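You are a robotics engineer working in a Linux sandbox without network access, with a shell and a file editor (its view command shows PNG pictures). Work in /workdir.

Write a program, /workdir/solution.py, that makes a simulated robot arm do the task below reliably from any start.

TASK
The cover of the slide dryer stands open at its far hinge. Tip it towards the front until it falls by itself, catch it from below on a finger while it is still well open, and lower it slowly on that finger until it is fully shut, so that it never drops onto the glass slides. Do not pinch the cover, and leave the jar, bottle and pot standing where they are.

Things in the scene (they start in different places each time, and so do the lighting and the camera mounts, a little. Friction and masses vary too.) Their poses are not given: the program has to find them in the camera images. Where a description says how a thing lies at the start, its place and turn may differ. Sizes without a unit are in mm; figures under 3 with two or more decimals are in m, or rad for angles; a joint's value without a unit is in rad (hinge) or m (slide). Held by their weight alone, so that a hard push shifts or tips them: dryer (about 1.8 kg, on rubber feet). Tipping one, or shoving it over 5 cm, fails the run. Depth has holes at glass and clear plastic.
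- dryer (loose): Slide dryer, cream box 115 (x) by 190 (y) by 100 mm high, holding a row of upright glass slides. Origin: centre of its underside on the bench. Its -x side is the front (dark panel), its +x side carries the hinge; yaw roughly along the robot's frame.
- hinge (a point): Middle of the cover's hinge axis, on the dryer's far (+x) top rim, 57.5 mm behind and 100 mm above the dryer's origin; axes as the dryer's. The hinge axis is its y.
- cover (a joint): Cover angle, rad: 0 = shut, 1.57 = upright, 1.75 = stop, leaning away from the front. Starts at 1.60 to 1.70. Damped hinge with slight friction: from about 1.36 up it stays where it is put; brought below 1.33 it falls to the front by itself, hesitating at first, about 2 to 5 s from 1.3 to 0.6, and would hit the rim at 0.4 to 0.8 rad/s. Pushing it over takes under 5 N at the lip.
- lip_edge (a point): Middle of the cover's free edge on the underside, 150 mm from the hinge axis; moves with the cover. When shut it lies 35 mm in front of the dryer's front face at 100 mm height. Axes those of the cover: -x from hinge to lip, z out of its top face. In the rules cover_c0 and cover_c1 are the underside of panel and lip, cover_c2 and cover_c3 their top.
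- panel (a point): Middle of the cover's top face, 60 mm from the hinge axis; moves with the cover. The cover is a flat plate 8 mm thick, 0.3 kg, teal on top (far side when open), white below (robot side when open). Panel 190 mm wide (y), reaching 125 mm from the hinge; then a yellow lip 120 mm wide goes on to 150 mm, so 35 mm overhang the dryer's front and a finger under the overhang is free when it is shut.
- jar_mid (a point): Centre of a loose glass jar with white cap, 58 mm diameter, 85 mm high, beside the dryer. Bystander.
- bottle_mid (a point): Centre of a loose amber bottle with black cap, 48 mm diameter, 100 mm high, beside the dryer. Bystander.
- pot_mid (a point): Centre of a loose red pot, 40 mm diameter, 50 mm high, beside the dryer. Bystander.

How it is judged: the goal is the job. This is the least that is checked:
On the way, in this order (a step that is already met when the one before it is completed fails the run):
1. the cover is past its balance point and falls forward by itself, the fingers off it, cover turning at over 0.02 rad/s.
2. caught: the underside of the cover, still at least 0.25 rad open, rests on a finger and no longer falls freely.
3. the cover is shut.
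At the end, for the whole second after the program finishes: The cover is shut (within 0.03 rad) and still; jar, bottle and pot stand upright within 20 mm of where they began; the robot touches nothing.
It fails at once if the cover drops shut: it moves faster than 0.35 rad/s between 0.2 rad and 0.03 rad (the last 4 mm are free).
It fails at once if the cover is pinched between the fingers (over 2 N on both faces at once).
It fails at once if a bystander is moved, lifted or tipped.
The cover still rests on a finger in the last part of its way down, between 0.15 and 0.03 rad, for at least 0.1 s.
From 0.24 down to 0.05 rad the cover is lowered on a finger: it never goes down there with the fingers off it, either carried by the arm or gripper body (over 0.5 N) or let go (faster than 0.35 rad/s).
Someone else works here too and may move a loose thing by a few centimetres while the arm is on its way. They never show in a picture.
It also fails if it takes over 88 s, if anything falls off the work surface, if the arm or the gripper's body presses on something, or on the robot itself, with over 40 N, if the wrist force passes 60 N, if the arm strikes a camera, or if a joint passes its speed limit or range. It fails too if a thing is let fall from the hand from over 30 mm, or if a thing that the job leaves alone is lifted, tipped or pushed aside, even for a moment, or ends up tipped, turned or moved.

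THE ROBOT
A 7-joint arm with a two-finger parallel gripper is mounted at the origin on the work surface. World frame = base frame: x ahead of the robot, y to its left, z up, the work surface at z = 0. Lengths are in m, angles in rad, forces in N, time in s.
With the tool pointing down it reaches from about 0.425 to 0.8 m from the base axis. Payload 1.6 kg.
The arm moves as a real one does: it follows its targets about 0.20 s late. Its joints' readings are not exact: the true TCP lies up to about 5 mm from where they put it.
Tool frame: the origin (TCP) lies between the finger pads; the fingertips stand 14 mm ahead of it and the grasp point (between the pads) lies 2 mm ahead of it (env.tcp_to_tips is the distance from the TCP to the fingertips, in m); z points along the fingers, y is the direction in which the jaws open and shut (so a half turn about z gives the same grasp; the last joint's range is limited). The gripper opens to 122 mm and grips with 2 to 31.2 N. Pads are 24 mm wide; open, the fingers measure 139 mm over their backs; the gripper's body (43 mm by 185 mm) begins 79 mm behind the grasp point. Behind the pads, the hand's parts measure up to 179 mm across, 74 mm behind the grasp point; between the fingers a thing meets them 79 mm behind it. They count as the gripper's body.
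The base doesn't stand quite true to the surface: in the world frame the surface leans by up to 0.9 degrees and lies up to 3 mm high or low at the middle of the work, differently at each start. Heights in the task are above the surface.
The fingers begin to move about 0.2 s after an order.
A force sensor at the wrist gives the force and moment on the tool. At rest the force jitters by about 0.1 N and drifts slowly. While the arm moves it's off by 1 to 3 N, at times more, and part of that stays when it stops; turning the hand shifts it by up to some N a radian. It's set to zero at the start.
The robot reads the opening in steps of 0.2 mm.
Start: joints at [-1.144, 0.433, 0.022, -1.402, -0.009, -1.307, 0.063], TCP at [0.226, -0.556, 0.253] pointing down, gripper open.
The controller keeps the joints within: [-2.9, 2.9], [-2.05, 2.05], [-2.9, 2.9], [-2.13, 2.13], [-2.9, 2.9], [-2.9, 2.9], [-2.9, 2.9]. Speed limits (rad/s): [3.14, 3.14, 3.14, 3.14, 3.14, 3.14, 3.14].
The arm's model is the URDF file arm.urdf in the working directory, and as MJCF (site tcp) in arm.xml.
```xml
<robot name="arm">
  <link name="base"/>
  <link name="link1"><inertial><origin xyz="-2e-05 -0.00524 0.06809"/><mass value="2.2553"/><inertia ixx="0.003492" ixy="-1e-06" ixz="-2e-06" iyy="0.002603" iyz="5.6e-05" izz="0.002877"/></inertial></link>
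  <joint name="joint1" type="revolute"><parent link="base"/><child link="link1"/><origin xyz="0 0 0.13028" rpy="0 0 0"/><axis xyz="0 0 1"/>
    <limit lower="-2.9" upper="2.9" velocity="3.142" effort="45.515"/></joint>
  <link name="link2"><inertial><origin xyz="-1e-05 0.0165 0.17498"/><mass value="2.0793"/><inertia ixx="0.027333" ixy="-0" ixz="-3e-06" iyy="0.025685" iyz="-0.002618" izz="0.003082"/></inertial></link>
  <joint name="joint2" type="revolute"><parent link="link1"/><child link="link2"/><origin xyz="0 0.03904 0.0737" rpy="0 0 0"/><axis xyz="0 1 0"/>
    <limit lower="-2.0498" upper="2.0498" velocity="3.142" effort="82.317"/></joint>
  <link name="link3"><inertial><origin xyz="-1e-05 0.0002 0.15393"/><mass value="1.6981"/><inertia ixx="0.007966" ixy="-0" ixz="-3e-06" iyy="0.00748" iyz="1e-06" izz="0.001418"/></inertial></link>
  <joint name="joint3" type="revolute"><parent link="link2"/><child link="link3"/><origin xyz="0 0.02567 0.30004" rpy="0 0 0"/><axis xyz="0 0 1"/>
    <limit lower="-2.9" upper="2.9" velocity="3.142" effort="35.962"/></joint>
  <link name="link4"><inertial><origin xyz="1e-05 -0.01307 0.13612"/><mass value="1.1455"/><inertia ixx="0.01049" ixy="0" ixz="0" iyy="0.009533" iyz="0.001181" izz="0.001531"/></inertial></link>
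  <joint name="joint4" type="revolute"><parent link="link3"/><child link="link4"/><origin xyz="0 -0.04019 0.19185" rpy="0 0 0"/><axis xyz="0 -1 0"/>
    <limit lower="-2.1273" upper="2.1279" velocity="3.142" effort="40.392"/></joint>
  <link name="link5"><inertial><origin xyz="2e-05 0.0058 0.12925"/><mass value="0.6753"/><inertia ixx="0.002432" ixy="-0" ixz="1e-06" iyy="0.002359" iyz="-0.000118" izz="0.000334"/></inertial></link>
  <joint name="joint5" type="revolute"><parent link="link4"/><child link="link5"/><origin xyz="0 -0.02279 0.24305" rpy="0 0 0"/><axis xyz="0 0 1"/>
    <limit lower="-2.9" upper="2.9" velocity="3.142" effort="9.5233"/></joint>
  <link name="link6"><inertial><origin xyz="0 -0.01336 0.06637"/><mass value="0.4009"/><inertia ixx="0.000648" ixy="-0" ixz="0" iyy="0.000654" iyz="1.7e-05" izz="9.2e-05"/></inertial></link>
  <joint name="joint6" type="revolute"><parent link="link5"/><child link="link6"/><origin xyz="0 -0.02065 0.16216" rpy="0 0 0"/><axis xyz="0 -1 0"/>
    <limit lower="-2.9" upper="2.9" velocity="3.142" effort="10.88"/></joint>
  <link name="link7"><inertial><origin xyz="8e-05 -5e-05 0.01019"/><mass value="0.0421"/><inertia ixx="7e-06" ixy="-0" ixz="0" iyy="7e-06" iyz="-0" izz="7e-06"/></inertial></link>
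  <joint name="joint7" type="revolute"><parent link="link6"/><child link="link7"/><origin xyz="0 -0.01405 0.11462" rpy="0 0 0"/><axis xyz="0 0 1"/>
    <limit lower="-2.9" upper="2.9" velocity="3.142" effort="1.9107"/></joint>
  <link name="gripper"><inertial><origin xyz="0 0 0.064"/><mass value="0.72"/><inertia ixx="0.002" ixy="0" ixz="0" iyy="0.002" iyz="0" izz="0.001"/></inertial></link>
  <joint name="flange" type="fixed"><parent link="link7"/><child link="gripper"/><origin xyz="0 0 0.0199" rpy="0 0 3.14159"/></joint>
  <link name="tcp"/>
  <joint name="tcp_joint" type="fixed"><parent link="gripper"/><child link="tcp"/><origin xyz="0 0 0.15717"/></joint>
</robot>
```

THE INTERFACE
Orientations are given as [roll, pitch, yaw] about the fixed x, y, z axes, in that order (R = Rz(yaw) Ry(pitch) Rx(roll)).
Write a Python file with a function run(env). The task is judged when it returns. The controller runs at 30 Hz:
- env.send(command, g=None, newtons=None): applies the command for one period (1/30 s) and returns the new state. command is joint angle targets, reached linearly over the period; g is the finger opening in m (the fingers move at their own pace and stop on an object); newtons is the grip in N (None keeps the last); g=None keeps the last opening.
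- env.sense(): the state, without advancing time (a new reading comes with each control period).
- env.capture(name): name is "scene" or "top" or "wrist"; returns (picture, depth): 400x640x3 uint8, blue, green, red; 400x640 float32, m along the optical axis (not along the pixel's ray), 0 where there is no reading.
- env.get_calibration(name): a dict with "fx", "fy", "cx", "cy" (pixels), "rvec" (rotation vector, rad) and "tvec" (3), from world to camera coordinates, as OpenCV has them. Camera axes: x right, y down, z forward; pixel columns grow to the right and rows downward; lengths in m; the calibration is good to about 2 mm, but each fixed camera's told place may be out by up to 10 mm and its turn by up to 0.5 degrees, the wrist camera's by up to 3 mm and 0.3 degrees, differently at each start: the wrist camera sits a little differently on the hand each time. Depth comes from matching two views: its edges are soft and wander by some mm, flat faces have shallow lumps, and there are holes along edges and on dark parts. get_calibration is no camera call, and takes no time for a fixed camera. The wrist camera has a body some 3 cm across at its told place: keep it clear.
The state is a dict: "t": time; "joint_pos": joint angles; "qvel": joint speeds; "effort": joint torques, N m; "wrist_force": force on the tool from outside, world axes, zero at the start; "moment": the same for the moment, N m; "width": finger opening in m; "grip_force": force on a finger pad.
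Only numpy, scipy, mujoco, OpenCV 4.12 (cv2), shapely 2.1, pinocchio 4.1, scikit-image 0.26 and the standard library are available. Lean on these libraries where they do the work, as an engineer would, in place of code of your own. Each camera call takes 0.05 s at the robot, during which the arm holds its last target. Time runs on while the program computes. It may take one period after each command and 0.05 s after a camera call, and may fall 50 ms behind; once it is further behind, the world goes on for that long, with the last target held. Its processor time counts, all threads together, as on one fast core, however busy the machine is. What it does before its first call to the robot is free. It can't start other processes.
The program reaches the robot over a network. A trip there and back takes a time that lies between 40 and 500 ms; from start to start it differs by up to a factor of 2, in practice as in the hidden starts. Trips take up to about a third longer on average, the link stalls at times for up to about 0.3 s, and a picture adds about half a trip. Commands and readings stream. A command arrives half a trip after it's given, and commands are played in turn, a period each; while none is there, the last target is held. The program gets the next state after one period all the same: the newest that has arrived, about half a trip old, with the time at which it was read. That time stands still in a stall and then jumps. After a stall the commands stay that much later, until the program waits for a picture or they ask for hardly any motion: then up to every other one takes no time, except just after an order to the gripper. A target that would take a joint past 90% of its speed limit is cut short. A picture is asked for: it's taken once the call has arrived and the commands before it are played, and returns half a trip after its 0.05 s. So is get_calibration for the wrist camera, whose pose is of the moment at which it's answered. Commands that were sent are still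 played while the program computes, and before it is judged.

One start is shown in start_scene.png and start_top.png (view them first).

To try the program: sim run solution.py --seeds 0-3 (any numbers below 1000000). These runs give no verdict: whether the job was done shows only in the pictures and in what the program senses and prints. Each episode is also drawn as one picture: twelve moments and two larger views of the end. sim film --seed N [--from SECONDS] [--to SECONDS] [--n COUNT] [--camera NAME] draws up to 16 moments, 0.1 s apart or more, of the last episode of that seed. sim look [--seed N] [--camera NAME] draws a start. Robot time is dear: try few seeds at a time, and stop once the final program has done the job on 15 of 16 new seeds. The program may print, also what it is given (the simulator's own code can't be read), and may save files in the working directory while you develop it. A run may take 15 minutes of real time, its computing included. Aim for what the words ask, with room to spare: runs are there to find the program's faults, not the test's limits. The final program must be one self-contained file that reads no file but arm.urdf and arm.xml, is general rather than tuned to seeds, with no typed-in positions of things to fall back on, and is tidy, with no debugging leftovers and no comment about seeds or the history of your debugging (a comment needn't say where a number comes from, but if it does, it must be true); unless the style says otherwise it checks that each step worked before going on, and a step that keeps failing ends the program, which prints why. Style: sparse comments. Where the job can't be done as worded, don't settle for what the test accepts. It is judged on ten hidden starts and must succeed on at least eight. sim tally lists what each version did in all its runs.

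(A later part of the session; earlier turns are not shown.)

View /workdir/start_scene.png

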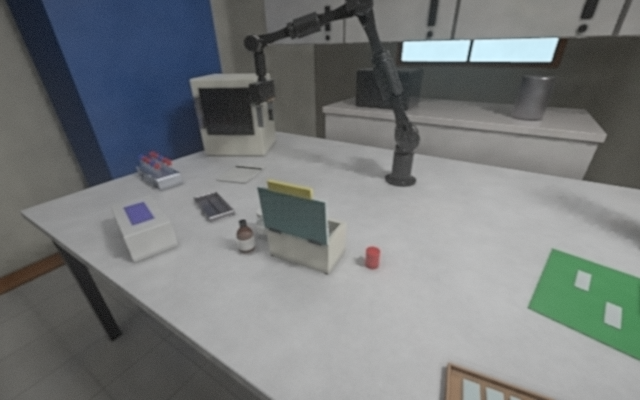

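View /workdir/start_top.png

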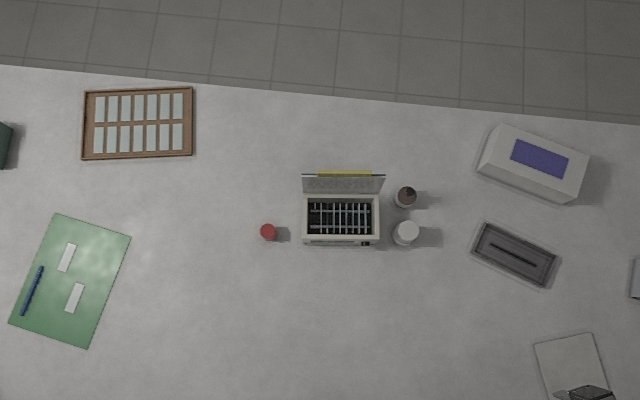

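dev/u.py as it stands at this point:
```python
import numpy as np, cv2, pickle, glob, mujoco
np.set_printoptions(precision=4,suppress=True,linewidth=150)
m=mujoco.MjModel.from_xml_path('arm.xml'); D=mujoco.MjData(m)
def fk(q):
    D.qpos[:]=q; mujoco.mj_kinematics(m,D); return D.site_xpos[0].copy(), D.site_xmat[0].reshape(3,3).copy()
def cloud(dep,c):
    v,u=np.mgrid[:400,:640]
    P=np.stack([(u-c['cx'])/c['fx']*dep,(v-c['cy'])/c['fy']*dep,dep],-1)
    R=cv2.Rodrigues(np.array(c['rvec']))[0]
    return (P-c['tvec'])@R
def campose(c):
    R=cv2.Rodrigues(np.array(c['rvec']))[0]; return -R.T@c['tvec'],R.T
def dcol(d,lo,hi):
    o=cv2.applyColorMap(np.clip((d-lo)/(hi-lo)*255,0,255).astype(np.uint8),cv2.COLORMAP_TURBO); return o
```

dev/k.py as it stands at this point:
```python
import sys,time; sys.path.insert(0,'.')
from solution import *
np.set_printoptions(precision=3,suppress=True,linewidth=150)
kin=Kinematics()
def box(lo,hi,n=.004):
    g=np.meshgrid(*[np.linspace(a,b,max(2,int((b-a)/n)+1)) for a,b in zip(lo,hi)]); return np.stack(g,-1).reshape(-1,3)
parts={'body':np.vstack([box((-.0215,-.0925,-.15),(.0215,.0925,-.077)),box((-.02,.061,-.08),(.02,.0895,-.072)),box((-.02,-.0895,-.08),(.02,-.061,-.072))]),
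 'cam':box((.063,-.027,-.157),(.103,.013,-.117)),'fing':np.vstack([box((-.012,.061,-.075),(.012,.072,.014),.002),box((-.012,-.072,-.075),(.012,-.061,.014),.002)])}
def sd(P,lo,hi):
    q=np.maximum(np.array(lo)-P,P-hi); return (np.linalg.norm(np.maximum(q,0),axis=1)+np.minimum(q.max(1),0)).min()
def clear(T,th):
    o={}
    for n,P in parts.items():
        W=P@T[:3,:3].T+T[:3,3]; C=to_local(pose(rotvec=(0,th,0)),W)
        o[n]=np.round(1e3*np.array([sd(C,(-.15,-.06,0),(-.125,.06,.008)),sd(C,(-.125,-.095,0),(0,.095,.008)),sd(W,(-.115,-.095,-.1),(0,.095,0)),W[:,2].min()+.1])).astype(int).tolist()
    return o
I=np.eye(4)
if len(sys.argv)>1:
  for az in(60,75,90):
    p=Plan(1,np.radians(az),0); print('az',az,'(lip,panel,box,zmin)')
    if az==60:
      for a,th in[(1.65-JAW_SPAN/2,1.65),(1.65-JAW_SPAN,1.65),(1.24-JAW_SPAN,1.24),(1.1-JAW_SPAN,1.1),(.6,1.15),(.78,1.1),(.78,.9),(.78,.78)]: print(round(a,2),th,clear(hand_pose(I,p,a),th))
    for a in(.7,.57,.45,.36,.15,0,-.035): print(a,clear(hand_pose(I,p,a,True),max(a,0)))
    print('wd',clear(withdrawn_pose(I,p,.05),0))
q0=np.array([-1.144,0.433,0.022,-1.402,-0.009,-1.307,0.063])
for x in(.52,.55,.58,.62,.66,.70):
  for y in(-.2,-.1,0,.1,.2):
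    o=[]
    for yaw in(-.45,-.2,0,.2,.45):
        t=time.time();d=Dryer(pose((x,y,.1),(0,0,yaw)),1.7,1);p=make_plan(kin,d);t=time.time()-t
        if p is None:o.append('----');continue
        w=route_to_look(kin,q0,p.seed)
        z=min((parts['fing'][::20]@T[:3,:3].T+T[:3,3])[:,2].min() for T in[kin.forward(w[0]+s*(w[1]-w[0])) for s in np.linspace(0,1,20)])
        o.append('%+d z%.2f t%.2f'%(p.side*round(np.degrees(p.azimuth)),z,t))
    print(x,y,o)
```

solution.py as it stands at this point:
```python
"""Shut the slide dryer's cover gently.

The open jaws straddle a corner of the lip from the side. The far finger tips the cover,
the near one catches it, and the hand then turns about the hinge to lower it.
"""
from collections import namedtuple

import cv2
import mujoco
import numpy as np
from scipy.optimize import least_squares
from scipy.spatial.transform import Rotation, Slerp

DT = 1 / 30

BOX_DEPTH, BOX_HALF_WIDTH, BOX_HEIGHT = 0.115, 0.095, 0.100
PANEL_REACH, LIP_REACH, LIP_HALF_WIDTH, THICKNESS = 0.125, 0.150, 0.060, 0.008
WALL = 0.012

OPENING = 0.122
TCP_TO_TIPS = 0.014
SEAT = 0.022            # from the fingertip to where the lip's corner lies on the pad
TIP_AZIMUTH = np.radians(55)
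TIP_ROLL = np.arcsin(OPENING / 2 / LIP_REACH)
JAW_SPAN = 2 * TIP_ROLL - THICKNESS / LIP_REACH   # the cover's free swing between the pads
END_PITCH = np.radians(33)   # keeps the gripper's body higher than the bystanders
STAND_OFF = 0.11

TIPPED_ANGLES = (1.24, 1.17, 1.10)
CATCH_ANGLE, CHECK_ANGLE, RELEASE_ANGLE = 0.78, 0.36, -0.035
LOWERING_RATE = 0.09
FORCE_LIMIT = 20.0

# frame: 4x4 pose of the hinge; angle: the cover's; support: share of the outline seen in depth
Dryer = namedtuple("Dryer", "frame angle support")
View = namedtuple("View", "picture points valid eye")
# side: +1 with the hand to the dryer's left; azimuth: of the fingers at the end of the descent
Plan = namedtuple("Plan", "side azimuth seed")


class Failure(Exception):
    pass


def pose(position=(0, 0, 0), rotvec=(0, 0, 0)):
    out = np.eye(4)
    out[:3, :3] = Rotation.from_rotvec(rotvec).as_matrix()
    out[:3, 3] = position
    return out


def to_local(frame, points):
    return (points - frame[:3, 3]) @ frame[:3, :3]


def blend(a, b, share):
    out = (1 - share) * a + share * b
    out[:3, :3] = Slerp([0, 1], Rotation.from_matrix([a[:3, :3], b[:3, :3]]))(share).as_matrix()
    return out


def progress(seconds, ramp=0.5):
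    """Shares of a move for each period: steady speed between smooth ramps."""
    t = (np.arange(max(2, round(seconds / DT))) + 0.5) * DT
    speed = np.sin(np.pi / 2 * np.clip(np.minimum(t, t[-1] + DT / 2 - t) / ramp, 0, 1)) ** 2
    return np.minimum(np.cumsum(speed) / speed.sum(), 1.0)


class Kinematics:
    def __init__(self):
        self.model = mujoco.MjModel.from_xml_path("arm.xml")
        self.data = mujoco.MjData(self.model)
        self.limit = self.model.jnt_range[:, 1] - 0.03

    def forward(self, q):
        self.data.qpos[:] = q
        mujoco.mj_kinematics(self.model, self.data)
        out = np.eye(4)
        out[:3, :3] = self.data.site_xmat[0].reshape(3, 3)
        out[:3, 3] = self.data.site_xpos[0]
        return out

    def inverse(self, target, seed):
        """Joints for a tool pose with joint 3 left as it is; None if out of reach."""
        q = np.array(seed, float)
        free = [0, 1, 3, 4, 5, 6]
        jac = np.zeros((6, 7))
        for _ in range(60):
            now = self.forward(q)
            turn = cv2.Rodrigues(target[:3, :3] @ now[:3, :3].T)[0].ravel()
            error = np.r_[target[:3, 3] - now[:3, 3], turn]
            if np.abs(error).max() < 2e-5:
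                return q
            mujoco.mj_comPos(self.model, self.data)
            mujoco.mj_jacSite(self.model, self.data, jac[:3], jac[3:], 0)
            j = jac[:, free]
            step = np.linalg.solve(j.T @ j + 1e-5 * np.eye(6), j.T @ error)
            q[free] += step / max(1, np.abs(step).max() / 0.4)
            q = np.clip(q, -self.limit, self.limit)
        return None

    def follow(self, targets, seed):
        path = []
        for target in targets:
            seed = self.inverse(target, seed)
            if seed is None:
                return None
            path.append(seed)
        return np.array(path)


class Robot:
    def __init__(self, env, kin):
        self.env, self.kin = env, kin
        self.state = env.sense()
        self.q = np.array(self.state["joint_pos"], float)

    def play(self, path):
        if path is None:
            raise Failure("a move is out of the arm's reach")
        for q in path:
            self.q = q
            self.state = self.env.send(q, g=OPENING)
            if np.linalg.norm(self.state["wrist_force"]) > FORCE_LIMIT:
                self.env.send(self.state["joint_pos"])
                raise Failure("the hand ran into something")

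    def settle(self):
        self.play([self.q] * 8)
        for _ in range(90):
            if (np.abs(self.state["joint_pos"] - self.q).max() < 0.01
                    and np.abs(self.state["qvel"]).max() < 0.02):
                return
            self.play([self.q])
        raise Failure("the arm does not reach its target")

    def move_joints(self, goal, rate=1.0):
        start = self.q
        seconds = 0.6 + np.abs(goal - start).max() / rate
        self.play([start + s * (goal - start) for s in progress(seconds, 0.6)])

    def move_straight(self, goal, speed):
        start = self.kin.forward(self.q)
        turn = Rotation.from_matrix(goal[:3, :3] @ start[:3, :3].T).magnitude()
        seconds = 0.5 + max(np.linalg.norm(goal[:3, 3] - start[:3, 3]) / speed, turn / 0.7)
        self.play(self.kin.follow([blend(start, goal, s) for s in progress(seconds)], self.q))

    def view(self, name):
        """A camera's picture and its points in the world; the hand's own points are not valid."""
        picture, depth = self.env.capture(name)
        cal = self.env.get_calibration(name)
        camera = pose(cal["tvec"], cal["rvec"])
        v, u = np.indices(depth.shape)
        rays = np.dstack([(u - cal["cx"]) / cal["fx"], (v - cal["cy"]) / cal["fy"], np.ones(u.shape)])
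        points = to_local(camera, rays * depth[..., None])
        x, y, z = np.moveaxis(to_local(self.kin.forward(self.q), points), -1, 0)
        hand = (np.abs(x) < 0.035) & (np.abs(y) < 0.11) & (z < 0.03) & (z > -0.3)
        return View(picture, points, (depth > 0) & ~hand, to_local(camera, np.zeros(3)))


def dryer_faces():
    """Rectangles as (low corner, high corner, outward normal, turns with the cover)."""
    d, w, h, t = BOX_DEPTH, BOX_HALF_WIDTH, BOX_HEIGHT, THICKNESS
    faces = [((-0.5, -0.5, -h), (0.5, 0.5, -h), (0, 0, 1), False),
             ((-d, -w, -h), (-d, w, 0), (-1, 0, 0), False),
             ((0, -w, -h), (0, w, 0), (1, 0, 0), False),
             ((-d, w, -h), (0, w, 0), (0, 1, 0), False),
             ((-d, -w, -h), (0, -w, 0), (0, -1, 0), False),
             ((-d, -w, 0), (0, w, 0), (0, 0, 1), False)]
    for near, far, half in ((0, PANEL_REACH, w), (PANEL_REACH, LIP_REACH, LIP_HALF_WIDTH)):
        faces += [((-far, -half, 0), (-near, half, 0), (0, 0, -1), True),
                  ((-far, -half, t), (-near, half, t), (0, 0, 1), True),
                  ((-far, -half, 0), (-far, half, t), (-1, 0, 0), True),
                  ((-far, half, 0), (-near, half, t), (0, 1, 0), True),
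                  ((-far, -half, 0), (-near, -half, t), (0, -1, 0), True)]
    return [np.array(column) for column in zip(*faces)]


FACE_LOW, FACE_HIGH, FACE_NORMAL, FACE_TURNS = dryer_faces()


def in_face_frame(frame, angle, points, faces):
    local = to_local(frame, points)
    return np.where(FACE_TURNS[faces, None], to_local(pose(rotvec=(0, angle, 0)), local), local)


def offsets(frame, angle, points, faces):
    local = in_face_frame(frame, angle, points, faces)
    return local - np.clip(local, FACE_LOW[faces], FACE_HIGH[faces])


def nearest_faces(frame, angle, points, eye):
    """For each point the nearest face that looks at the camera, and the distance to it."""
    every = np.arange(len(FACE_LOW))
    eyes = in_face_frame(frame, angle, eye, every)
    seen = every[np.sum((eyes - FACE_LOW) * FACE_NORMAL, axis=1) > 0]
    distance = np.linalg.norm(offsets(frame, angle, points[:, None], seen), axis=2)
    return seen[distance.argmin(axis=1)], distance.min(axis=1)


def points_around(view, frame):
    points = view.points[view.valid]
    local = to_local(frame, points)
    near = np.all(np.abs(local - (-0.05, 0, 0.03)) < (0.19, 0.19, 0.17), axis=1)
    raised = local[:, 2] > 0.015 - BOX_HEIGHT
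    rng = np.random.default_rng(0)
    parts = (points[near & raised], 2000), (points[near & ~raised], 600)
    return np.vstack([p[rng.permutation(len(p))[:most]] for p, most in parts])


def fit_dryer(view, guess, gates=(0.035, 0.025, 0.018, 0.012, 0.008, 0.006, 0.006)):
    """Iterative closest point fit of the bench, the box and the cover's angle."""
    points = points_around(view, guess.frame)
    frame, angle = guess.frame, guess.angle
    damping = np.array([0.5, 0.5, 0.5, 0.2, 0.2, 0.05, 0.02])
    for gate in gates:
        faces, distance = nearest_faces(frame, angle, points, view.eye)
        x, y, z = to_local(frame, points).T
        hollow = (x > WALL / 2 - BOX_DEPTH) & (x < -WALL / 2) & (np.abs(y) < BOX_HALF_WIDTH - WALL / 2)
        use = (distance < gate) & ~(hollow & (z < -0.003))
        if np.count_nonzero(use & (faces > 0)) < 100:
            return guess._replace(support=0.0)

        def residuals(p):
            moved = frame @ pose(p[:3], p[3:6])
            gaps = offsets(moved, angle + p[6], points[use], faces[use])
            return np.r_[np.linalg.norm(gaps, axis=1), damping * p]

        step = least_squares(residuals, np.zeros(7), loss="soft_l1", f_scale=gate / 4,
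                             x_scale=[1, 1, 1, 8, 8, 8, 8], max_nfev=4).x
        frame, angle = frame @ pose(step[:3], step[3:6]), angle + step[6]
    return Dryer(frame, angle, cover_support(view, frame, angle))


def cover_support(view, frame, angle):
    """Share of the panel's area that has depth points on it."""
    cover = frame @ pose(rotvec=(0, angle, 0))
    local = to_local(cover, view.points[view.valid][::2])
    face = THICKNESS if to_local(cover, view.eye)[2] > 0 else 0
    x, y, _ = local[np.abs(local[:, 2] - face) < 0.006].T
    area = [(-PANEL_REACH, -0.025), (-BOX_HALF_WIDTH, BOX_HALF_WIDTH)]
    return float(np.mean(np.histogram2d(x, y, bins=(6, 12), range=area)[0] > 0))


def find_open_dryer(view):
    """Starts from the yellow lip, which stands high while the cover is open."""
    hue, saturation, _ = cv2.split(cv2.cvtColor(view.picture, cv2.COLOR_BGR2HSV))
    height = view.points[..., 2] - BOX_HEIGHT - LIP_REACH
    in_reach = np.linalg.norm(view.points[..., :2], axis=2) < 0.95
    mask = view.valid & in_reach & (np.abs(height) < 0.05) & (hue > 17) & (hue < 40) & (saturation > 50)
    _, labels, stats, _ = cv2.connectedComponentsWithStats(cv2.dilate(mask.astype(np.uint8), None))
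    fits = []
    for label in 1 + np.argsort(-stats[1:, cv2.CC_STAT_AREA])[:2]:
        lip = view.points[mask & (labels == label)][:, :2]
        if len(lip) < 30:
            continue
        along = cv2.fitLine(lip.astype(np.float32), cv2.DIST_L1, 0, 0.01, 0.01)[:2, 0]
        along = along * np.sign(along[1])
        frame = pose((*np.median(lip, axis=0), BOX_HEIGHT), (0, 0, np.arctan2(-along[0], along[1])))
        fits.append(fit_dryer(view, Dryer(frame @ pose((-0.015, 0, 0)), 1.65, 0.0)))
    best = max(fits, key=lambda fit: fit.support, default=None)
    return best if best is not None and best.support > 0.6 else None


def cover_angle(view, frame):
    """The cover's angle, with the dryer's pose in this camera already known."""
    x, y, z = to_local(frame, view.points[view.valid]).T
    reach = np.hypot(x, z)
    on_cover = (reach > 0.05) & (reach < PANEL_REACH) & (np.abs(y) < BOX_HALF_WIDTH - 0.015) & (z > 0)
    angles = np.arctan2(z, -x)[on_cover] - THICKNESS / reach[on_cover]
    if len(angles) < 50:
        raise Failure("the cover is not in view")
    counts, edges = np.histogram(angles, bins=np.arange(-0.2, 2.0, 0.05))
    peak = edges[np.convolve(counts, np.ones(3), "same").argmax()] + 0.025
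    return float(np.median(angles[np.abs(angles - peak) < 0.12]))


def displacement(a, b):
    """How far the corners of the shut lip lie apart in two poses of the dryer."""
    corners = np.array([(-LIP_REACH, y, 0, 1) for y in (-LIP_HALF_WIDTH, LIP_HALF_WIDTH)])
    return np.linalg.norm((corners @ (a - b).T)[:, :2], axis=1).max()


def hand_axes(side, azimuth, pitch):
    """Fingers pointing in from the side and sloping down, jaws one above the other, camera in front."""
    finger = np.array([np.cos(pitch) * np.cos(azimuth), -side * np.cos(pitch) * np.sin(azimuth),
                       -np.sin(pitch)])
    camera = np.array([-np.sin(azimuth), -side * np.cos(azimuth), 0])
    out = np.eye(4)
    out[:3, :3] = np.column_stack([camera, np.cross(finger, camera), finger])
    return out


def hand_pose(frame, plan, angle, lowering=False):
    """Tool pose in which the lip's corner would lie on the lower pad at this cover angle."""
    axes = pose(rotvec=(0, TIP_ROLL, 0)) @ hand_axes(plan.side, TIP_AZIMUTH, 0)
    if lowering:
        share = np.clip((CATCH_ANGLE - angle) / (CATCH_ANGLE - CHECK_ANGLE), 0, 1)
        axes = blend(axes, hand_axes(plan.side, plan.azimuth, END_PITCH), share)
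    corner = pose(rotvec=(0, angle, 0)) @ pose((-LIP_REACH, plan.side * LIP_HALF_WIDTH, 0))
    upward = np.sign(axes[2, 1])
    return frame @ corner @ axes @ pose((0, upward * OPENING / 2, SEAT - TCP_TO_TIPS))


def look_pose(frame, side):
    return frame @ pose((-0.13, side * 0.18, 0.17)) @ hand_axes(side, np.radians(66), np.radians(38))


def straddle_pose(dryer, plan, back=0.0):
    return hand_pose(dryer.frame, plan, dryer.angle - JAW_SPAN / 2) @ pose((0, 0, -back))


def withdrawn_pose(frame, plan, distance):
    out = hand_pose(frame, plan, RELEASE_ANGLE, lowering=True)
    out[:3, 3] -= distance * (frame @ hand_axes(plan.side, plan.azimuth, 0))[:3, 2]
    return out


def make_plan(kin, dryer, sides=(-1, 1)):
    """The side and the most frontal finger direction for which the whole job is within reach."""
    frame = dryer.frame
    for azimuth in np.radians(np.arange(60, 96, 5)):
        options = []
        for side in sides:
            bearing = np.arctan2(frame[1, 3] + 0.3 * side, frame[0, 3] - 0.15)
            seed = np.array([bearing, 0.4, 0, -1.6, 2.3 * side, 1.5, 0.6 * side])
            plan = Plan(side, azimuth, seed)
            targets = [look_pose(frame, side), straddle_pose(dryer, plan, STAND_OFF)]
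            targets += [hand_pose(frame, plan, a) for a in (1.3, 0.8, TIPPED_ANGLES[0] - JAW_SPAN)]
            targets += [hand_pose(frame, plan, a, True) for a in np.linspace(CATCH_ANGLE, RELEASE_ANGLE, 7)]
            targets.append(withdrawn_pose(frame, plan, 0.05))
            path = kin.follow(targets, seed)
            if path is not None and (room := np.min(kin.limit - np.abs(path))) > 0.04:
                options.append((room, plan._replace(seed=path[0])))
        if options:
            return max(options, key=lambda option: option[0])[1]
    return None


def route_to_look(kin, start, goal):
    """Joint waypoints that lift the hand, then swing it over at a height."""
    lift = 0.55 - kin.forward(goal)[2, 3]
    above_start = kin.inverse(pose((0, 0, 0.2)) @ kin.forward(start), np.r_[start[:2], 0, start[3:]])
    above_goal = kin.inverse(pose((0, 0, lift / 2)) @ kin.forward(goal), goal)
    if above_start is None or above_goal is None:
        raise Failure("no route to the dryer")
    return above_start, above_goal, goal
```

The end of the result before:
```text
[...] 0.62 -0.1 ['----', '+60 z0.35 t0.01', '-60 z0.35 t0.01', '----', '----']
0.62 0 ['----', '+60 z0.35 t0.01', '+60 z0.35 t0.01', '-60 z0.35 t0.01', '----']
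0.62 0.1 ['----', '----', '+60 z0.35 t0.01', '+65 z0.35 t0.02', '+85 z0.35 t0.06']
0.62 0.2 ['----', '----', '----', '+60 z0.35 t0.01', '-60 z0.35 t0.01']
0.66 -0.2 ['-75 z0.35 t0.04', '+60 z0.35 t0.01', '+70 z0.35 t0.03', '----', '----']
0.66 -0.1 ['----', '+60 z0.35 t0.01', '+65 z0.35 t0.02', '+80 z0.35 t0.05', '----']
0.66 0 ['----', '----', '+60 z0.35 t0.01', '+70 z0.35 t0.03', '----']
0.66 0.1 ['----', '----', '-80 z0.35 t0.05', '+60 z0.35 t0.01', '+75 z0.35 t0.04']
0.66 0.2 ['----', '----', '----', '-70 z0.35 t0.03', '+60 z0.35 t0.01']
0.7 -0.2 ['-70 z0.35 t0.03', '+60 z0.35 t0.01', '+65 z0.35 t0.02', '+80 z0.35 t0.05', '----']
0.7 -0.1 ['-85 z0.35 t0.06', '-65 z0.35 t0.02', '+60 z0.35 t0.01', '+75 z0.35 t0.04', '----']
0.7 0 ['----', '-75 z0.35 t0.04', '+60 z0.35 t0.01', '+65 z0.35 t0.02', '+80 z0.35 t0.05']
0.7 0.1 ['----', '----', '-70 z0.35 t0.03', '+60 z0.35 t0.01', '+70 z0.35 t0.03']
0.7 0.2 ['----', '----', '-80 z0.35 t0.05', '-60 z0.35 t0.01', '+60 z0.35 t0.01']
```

```bash
cd /workdir; cat > dev/k2.py <<'E'
import sys,time; sys.path.insert(0,'.')
from solution import *
np.set_printoptions(precision=2,suppress=True,linewidth=150)
kin=Kinematics()
for x,y,yaw in[(.58,.2,0),(.62,.1,-.2),(.62,0,.45),(.66,0,-.2),(.58,-.2,0)]:
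  d=Dryer(pose((x,y,.1),(0,0,yaw)),1.7,1); print(x,y,yaw)
  for side in(-1,1):
    q=np.array([np.arctan2(y+.3*side,x-.15),.4,0,-1.6,2.3*side,1.5,.5*side]);p=Plan(side,np.radians(70),q)
    o=[]
    for T in [look_pose(d.frame,side),straddle_pose(d,p,.11)]+[hand_pose(d.frame,p,a) for a in (1.3,.8,.45)]+[hand_pose(d.frame,p,a,True) for a in (.78,.6,.36,.15,-.04)]:
        r=kin.inverse(T,q); o.append('X' if r is None else str(r[3:5])); q=q if r is None else r
    print('  ',side,*o)
E
python dev/k2.py
```

```text
0.58 0.2 0
   -1 X [-1.39 -2.29] [-1.57 -2.22] [-2.01 -1.97] X [-2.02 -1.95] [-2.05 -1.99] X X X
   1 [-1.19  2.39] X [-0.8   2.39] [-1.27  2.31] [-1.5   2.19] [-1.29  2.31] [-1.33  2.35] [-1.46  2.46] [-1.59  2.38] [-1.68  2.3 ]
0.62 0.1 -0.2
   -1 X [-1.39 -2.27] [-1.55 -2.2 ] [-2.   -1.94] X [-2.01 -1.93] [-2.04 -1.96] [-2.09 -2.03] X X
   1 [-1.1   2.39] X [-0.69  2.38] [-1.2   2.31] [-1.43  2.2 ] [-1.21  2.31] [-1.26  2.36] [-1.39  2.46] [-1.52  2.39] [-1.62  2.31]
0.62 0 0.45
   -1 [-1.1  -2.47] X [-0.74 -2.49] [-1.25 -2.41] [-1.49 -2.3 ] [-1.27 -2.41] [-1.31 -2.47] [-1.43 -2.57] [-1.57 -2.5 ] [-1.67 -2.42]
   1 [-2.08  2.1 ] [-1.38  2.22] [-1.52  2.15] [-1.93  1.92] X [-1.94  1.9 ] [-1.96  1.92] [-2.01  1.99] X X
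0.66 0 -0.2
   -1 [-1.89 -2.21] [-1.07 -2.3 ] [-1.3  -2.26] [-1.78 -2.06] [-2.07 -1.79] [-1.8  -2.05] [-1.83 -2.08] [-1.9  -2.16] [-2.07 -1.99] X
   1 [-1.25  2.34] X [-0.71  2.32] [-1.25  2.24] [-1.51  2.1 ] [-1.27  2.24] [-1.32  2.28] [-1.43  2.37] [-1.58  2.29] [-1.69  2.19]
0.58 -0.2 0
   -1 [-1.3  -2.45] X [-0.91 -2.47] [-1.39 -2.37] [-1.64 -2.24] [-1.41 -2.36] [-1.45 -2.42] [-1.56 -2.52] [-1.7  -2.44] [-1.81 -2.35]
   1 [-1.98  2.16] [-1.26  2.25] [-1.43  2.2 ] [-1.85  2.  ] X [-1.87  1.98] [-1.89  2.01] [-1.96  2.08] X X
```

```bash
cd /workdir; python - <<'E'
s=open('solution.py').read()
s=s.replace('''    return hand_pose(dryer.frame, plan, dryer.angle - JAW_SPAN / 2) @ pose((0, 0, -back))
''','''    """The lip about midway between the jaws, or the hand drawn back from there."""
    touching = hand_pose(dryer.frame, plan, dryer.angle - JAW_SPAN)
    behind = np.sign(touching[:3, 1] @ dryer.frame[:3, 0])
    return touching @ pose((0, behind * 0.05, -back))
''')
s=s.replace("STAND_OFF = 0.11","STAND_OFF = 0.08")
s=s.replace("for a in (1.3, 0.8, TIPPED_ANGLES[0] - JAW_SPAN)]","for a in (CATCH_ANGLE, TIPPED_ANGLES[1] - JAW_SPAN)]")
s=s.replace("hand_axes(plan.side, TIP_AZIMUTH, 0)","hand_axes(plan.side, plan.azimuth - TIP_LEAD, 0)")
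s=s.replace("TIP_AZIMUTH = np.radians(55)\n","TIP_LEAD = np.radians(10)   # the fingers come in this much more from the front while tipping\n")
open('solution.py','w').write(s)
s=open('dev/k.py').read()
s=s.replace("if az==60:","if az!=75:\n      d=Dryer(I,1.65,1);print(clear(straddle_pose(d,p),1.65),clear(straddle_pose(d,p,STAND_OFF),1.65))").replace("(1.65-JAW_SPAN/2,1.65),","").replace("for a in(.7,.57,.45,.36,.15,0,-.035)","for a in(.57,)")
open('dev/k.py','w').write(s)
E
python dev/k.py 1
```

```text
az 60 (lip,panel,box,zmin)
{'body': [67, 58, 148, 245], 'cam': [123, 139, 256, 355], 'fing': [50, 51, 103, 203]} {'body': [147, 136, 213, 294], 'cam': [197, 202, 313, 405], 'fing': [76, 76, 153, 252]}
0.87 1.65 {'body': [62, 56, 135, 231], 'cam': [126, 140, 241, 341], 'fing': [0, 9, 89, 189]}
0.46 1.24 {'body': [62, 56, 93, 167], 'cam': [126, 140, 197, 288], 'fing': [0, 9, 43, 141]}
0.32 1.1 {'body': [62, 56, 82, 142], 'cam': [126, 140, 182, 262], 'fing': [0, 9, 29, 123]}
0.6 1.15 {'body': [61, 52, 106, 192], 'cam': [115, 132, 213, 311], 'fing': [33, 37, 59, 159]}
0.78 1.1 {'body': [61, 51, 125, 219], 'cam': [114, 130, 233, 333], 'fing': [46, 49, 80, 180]}
0.78 0.9 {'body': [62, 54, 125, 219], 'cam': [120, 135, 233, 333], 'fing': [17, 24, 80, 180]}
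0.78 0.78 {'body': [62, 56, 125, 219], 'cam': [129, 141, 233, 333], 'fing': [0, 10, 80, 180]}
0.57 {'body': [61, 51, 104, 193], 'cam': [129, 143, 212, 309], 'fing': [0, 11, 55, 155]}
wd {'body': [104, 91, 100, 104], 'cam': [158, 167, 179, 190], 'fing': [36, 34, 40, 73]}
az 75 (lip,panel,box,zmin)
0.57 {'body': [62, 40, 91, 179], 'cam': [129, 135, 204, 301], 'fing': [0, 12, 57, 156]}
wd {'body': [104, 81, 88, 104], 'cam': [158, 157, 169, 190], 'fing': [36, 26, 31, 73]}
az 90 (lip,panel,box,zmin)
{'body': [68, 38, 116, 211], 'cam': [124, 118, 228, 320], 'fing': [50, 54, 110, 210]} {'body': [148, 118, 167, 224], 'cam': [198, 181, 272, 333], 'fing': [76, 63, 126, 224]}
0.87 1.65 {'body': [64, 36, 103, 197], 'cam': [127, 120, 214, 305], 'fing': [0, 12, 96, 196]}
0.46 1.24 {'body': [64, 36, 63, 139], 'cam': [127, 120, 174, 259], 'fing': [0, 12, 50, 147]}
0.32 1.1 {'body': [64, 36, 53, 117], 'cam': [127, 120, 160, 236], 'fing': [0, 12, 36, 128]}
0.6 1.15 {'body': [67, 37, 76, 160], 'cam': [119, 112, 189, 279], 'fing': [33, 37, 66, 166]}
0.78 1.1 {'body': [67, 37, 94, 185], 'cam': [118, 111, 208, 298], 'fing': [46, 49, 87, 187]}
0.78 0.9 {'body': [65, 37, 94, 185], 'cam': [123, 115, 208, 298], 'fing': [17, 24, 87, 187]}
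0.78 0.78 {'body': [64, 36, 94, 185], 'cam': [130, 122, 208, 298], 'fing': [0, 12, 87, 187]}
0.57 {'body': [62, 31, 77, 165], 'cam': [129, 125, 194, 288], 'fing': [0, 14, 60, 159]}
wd {'body': [104, 72, 77, 105], 'cam': [157, 148, 159, 191], 'fing': [36, 18, 22, 73]}
Traceback (most recent call last):
  File "/workdir/dev/k.py", line 33, in <module>
    w=route_to_look(kin,q0,p.seed)
  File "/workdir/solution.py", line 349, in route_to_look
    raise Failure("no route to the dryer")
solution.Failure: no route to the dryer
```

```bash
cd /workdir; python - <<'E'
s=open('solution.py').read()
s=s[:s.index('def route_to_look')]
s+='''def raised(q):
    return q - np.array([0, 0.4, 0, 0, 0, 0, 0])


def locate(robot):
    """The open dryer as the scene camera has it; only good to a centimetre or two."""
    for _ in range(3):
        view = robot.view("scene")
        dryer = find_open_dryer(view)
        if dryer is None and (hint := find_open_dryer(robot.view("top"))) is not None:
            dryer = fit_dryer(view, hint)
        if dryer is not None and dryer.support > 0.6:
            return dryer
    raise Failure("no dryer with an open cover is in view")


def still_there(robot, landmark):
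    return displacement(locate(robot).frame, landmark.frame) < 0.007


def straddle(robot):
    """Measures the dryer from close by and puts the jaws around the lip; again if it was moved."""
    kin, side = robot.kin, None
    for _ in range(4):
        landmark = locate(robot)
        plan = side and make_plan(kin, landmark, (side,))
        if plan:
            robot.move_straight(look_pose(landmark.frame, side), 0.2)
        else:
            plan = make_plan(kin, landmark)
            if plan is None:
                raise Failure("the dryer stands out of reach")
            for q in (raised(robot.q), raised(plan.seed), plan.seed):
                robot.move_joints(q)
        side = plan.side
        robot.settle()

        planned, landmark = landmark, locate(robot)
        dryer = fit_dryer(robot.view("wrist"), landmark)
        plan = make_plan(kin, dryer, (side,)) if dryer.support > 0.6 else None
        if plan is None:
            print("no usable close view of the dryer, looking again")
            continue
        robot.move_straight(straddle_pose(dryer, plan, STAND_OFF), 0.15)
        if still_there(robot, landmark):
            robot.move_straight(straddle_pose(dryer, plan), 0.08)
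            robot.settle()
            if still_there(robot, landmark):
                return dryer, landmark, plan
            robot.move_straight(straddle_pose(dryer, plan, STAND_OFF), 0.08)
        print("the dryer was moved, looking again")
    raise Failure("could not get the jaws around the lip")


def swing(kin, frame, plan, seed, start, end, rate, lowering=False):
    """Joint path that turns the hand about the hinge."""
    shares = progress(0.4 + abs(end - start) / rate, 0.4)
    return kin.follow([hand_pose(frame, plan, start + s * (end - start), lowering) for s in shares], seed)


def tip_and_catch(robot, dryer, landmark, plan):
    """The lower finger stays in the cover's way throughout, so no timing is critical."""
    kin, frame = robot.kin, dryer.frame
    start = dryer.angle - JAW_SPAN + 0.08
    robot.move_straight(hand_pose(frame, plan, start), 0.06)
    for tipped in TIPPED_ANGLES:
        push = swing(kin, frame, plan, robot.q, start, tipped - JAW_SPAN, 0.25)
        meet = None if push is None else swing(kin, frame, plan, push[-1], tipped - JAW_SPAN, CATCH_ANGLE, 0.6)
        if meet is None:
            raise Failure("the push is out of reach")
        robot.play(np.vstack([push, meet]))
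        start = CATCH_ANGLE

        began, last = robot.state["t"], np.inf
        while robot.state["t"] < began + 9:
            robot.play([robot.q] * 12)
            angle = cover_angle(robot.view("scene"), landmark.frame)
            if angle < CATCH_ANGLE - 0.25:
                raise Failure("the cover fell past the finger")
            if angle < CATCH_ANGLE + 0.15 and abs(angle - last) < 0.03:
                return
            if angle > 1.3 and robot.state["t"] > began + 4:
                break
            last = angle
        print(f"the cover stays at {angle:.2f} rad, pushing further")
    raise Failure("the cover does not fall")


def close_look(robot, frame, angle):
    for _ in range(3):
        dryer = fit_dryer(robot.view("wrist"), Dryer(frame, angle, 0.0))
        if dryer.support > 0.4:
            return dryer
    raise Failure("the cover is not where the finger should hold it")


def lower(robot, frame, plan):
    kin = robot.kin
    robot.play(swing(kin, frame, plan, robot.q, CATCH_ANGLE, CHECK_ANGLE, 0.12, True))
    robot.settle()
    dryer = close_look(robot, frame, CHECK_ANGLE)
    if abs(dryer.angle - CHECK_ANGLE) > 0.12:
        raise Failure("the cover does not follow the finger")
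    frame = dryer.frame
    robot.move_straight(hand_pose(frame, plan, CHECK_ANGLE, True), 0.01)
    robot.play(swing(kin, frame, plan, robot.q, CHECK_ANGLE, RELEASE_ANGLE, LOWERING_RATE, True))
    robot.settle()
    return frame


def withdraw(robot, frame, plan):
    """The pad slopes, so sliding it out slowly would let down whatever still lay on it."""
    robot.move_straight(withdrawn_pose(frame, plan, 0.025), 0.015)
    robot.move_straight(withdrawn_pose(frame, plan, 0.05), 0.05)
    robot.settle()


def run(env):
    kin = Kinematics()
    robot = Robot(env, kin)
    try:
        dryer, landmark, plan = straddle(robot)
        tip_and_catch(robot, dryer, landmark, plan)
        frame = lower(robot, dryer.frame, plan)
        if close_look(robot, frame, 0.0).angle > 0.05:
            raise Failure("the cover does not shut")
        withdraw(robot, frame, plan)
        angle = close_look(robot, frame, 0.0).angle
        if angle > 0.03:
            raise Failure(f"the cover is still {angle:.2f} rad open")
        print("the cover is shut")
    except Failure as failure:
        print("stopped:", failure)
'''
s=s.replace("seed = np.array([bearing, 0.4, 0,","seed = np.array([bearing, 0.4, 0,")
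open('solution.py','w').write(s)
s=open('dev/k.py').read()
s=s.replace("w=route_to_look(kin,q0,p.seed)","w=[raised(q0),raised(p.seed)]")
open('dev/k.py','w').write(s)
E
python dev/k.py
cat > dev/f0.py <<'E'
import sys,time; sys.path.insert(0,'.')
from u import *
from solution import *
def show(d): return 'p %s rv %s ang %.3f sup %.2f'%(d.frame[:3,3],Rotation.from_matrix(d.frame[:3,:3]).as_rotvec(),d.angle,d.support)
if __name__=='__main__':
  for f in sorted(glob.glob('data/p0*')):
    d=pickle.load(open(f,'rb'))
    for n in ('scene','top'):
        (im,dep),c=d[n]; v=View(im,cloud(dep,c),dep>0,campose(c)[0]); t=time.time()
        r=find_open_dryer(v); print(n,r and show(r),round(time.time()-t,2), r and cover_angle(v,r.frame))
E
python dev/f0.py
```

```text
0.52 -0.2 ['+70 z0.39 t0.04', '-75 z0.39 t0.04', '-60 z0.41 t0.01', '-60 z0.44 t0.01', '-60 z0.46 t0.01']
0.52 -0.1 ['+60 z0.40 t0.01', '+85 z0.37 t0.06', '-80 z0.38 t0.05', '-60 z0.41 t0.01', '-60 z0.43 t0.01']
0.52 0 ['+60 z0.41 t0.01', '+65 z0.39 t0.01', '+90 z0.36 t0.07', '-80 z0.38 t0.05', '-60 z0.41 t0.01']
0.52 0.1 ['+60 z0.44 t0.01', '+60 z0.41 t0.01', '+65 z0.39 t0.02', '+85 z0.37 t0.06', '-75 z0.39 t0.03']
0.52 0.2 ['+60 z0.46 t0.01', '+60 z0.44 t0.01', '+60 z0.42 t0.01', '+60 z0.40 t0.01', '-85 z0.38 t0.06']
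0.55 -0.2 ['+60 z0.40 t0.01', '-70 z0.40 t0.03', '-60 z0.42 t0.01', '-60 z0.44 t0.01', '-60 z0.47 t0.01']
0.55 -0.1 ['+60 z0.41 t0.01', '+75 z0.38 t0.04', '-75 z0.39 t0.04', '-60 z0.42 t0.01', '-60 z0.44 t0.01']
0.55 0 ['+60 z0.43 t0.01', '+60 z0.40 t0.01', '+80 z0.37 t0.05', '-75 z0.39 t0.04', '-60 z0.42 t0.01']
0.55 0.1 ['+60 z0.45 t0.01', '+60 z0.42 t0.01', '+60 z0.40 t0.01', '+80 z0.38 t0.05', '-65 z0.40 t0.02']
0.55 0.2 ['+60 z0.47 t0.01', '+60 z0.45 t0.01', '+60 z0.43 t0.01', '+60 z0.40 t0.01', '-75 z0.39 t0.04']
0.58 -0.2 ['+60 z0.41 t0.01', '-65 z0.41 t0.02', '-60 z0.43 t0.01', '-60 z0.45 t0.01', '----']
0.58 -0.1 ['+60 z0.42 t0.01', '+65 z0.39 t0.02', '-70 z0.40 t0.03', '-60 z0.43 t0.01', '-60 z0.45 t0.01']
0.58 0 ['+60 z0.44 t0.01', '+60 z0.41 t0.01', '+70 z0.38 t0.03', '-70 z0.40 t0.03', '-60 z0.43 t0.01']
0.58 0.1 ['+60 z0.46 t0.01', '+60 z0.43 t0.01', '+60 z0.41 t0.01', '+70 z0.38 t0.03', '-60 z0.42 t0.01']
0.58 0.2 ['----', '+60 z0.46 t0.01', '+60 z0.43 t0.01', '+60 z0.41 t0.01', '-70 z0.41 t0.03']
0.62 -0.2 ['+60 z0.43 t0.01', '-60 z0.42 t0.01', '-60 z0.44 t0.01', '-60 z0.46 t0.01', '----']
0.62 -0.1 ['+60 z0.43 t0.01', '+60 z0.41 t0.01', '-60 z0.42 t0.01', '-60 z0.44 t0.01', '-60 z0.47 t0.01']
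0.62 0 ['+60 z0.45 t0.01', '+60 z0.42 t0.01', '+60 z0.40 t0.01', '-60 z0.42 t0.01', '-60 z0.45 t0.01']
0.62 0.1 ['+60 z0.47 t0.01', '+60 z0.44 t0.01', '+60 z0.42 t0.01', '+65 z0.40 t0.02', '-60 z0.43 t0.01']
0.62 0.2 ['----', '+60 z0.47 t0.01', '+60 z0.45 t0.01', '+60 z0.42 t0.01', '-60 z0.42 t0.01']
0.66 -0.2 ['+60 z0.44 t0.01', '-60 z0.43 t0.01', '-60 z0.45 t0.01', '+85 z0.38 t0.05', '----']
0.66 -0.1 ['+60 z0.45 t0.01', '+60 z0.42 t0.01', '-60 z0.43 t0.01', '-60 z0.45 t0.01', '----']
0.66 0 ['+60 z0.46 t0.01', '+60 z0.44 t0.01', '+60 z0.41 t0.01', '-60 z0.43 t0.01', '-60 z0.46 t0.01']
0.66 0.1 ['----', '+60 z0.46 t0.01', '+60 z0.43 t0.01', '+60 z0.41 t0.01', '-60 z0.45 t0.01']
0.66 0.2 ['----', '----', '+60 z0.46 t0.01', '+60 z0.43 t0.01', '-60 z0.44 t0.01']
0.7 -0.2 ['+60 z0.46 t0.01', '+60 z0.43 t0.01', '-60 z0.47 t0.01', '+80 z0.40 t0.04', '----']
0.7 -0.1 ['+60 z0.47 t0.01', '+60 z0.44 t0.01', '-60 z0.44 t0.01', '-60 z0.47 t0.01', '----']
0.7 0 ['----', '+60 z0.45 t0.01', '+60 z0.43 t0.01', '-60 z0.45 t0.01', '+80 z0.39 t0.05']
0.7 0.1 ['----', '+60 z0.47 t0.01', '+60 z0.45 t0.01', '+60 z0.42 t0.01', '-60 z0.46 t0.01']
0.7 0.2 ['----', '----', '+60 z0.47 t0.01', '+60 z0.45 t0.01', '-60 z0.45 t0.01']
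scene p [ 0.6014 -0.1467  0.1053] rv [ 0.0133  0.0048 -0.3466] ang 1.650 sup 1.00 0.11 1.6508021521636904
top p [ 0.6158 -0.1456  0.1011] rv [ 0.0117  0.0033 -0.3564] ang 1.673 sup 1.00 0.07 1.5860389167458881
scene p [ 0.6215 -0.0709  0.0905] rv [ 0.0234 -0.0036 -0.1682] ang 1.664 sup 0.99 0.2 1.6686113932762687
top p [ 0.6334 -0.0808  0.1076] rv [ 0.0099 -0.0078 -0.1625] ang 1.663 sup 1.00 0.09 1.5677836667048188
scene p [0.6299 0.1735 0.0915] rv [0.0059 0.0088 0.3724] ang 1.621 sup 1.00 0.12 1.6198347522761565
top p [0.6203 0.1899 0.1017] rv [0.0096 0.0069 0.3824] ang 1.619 sup 0.96 0.07 1.529447043382293
```

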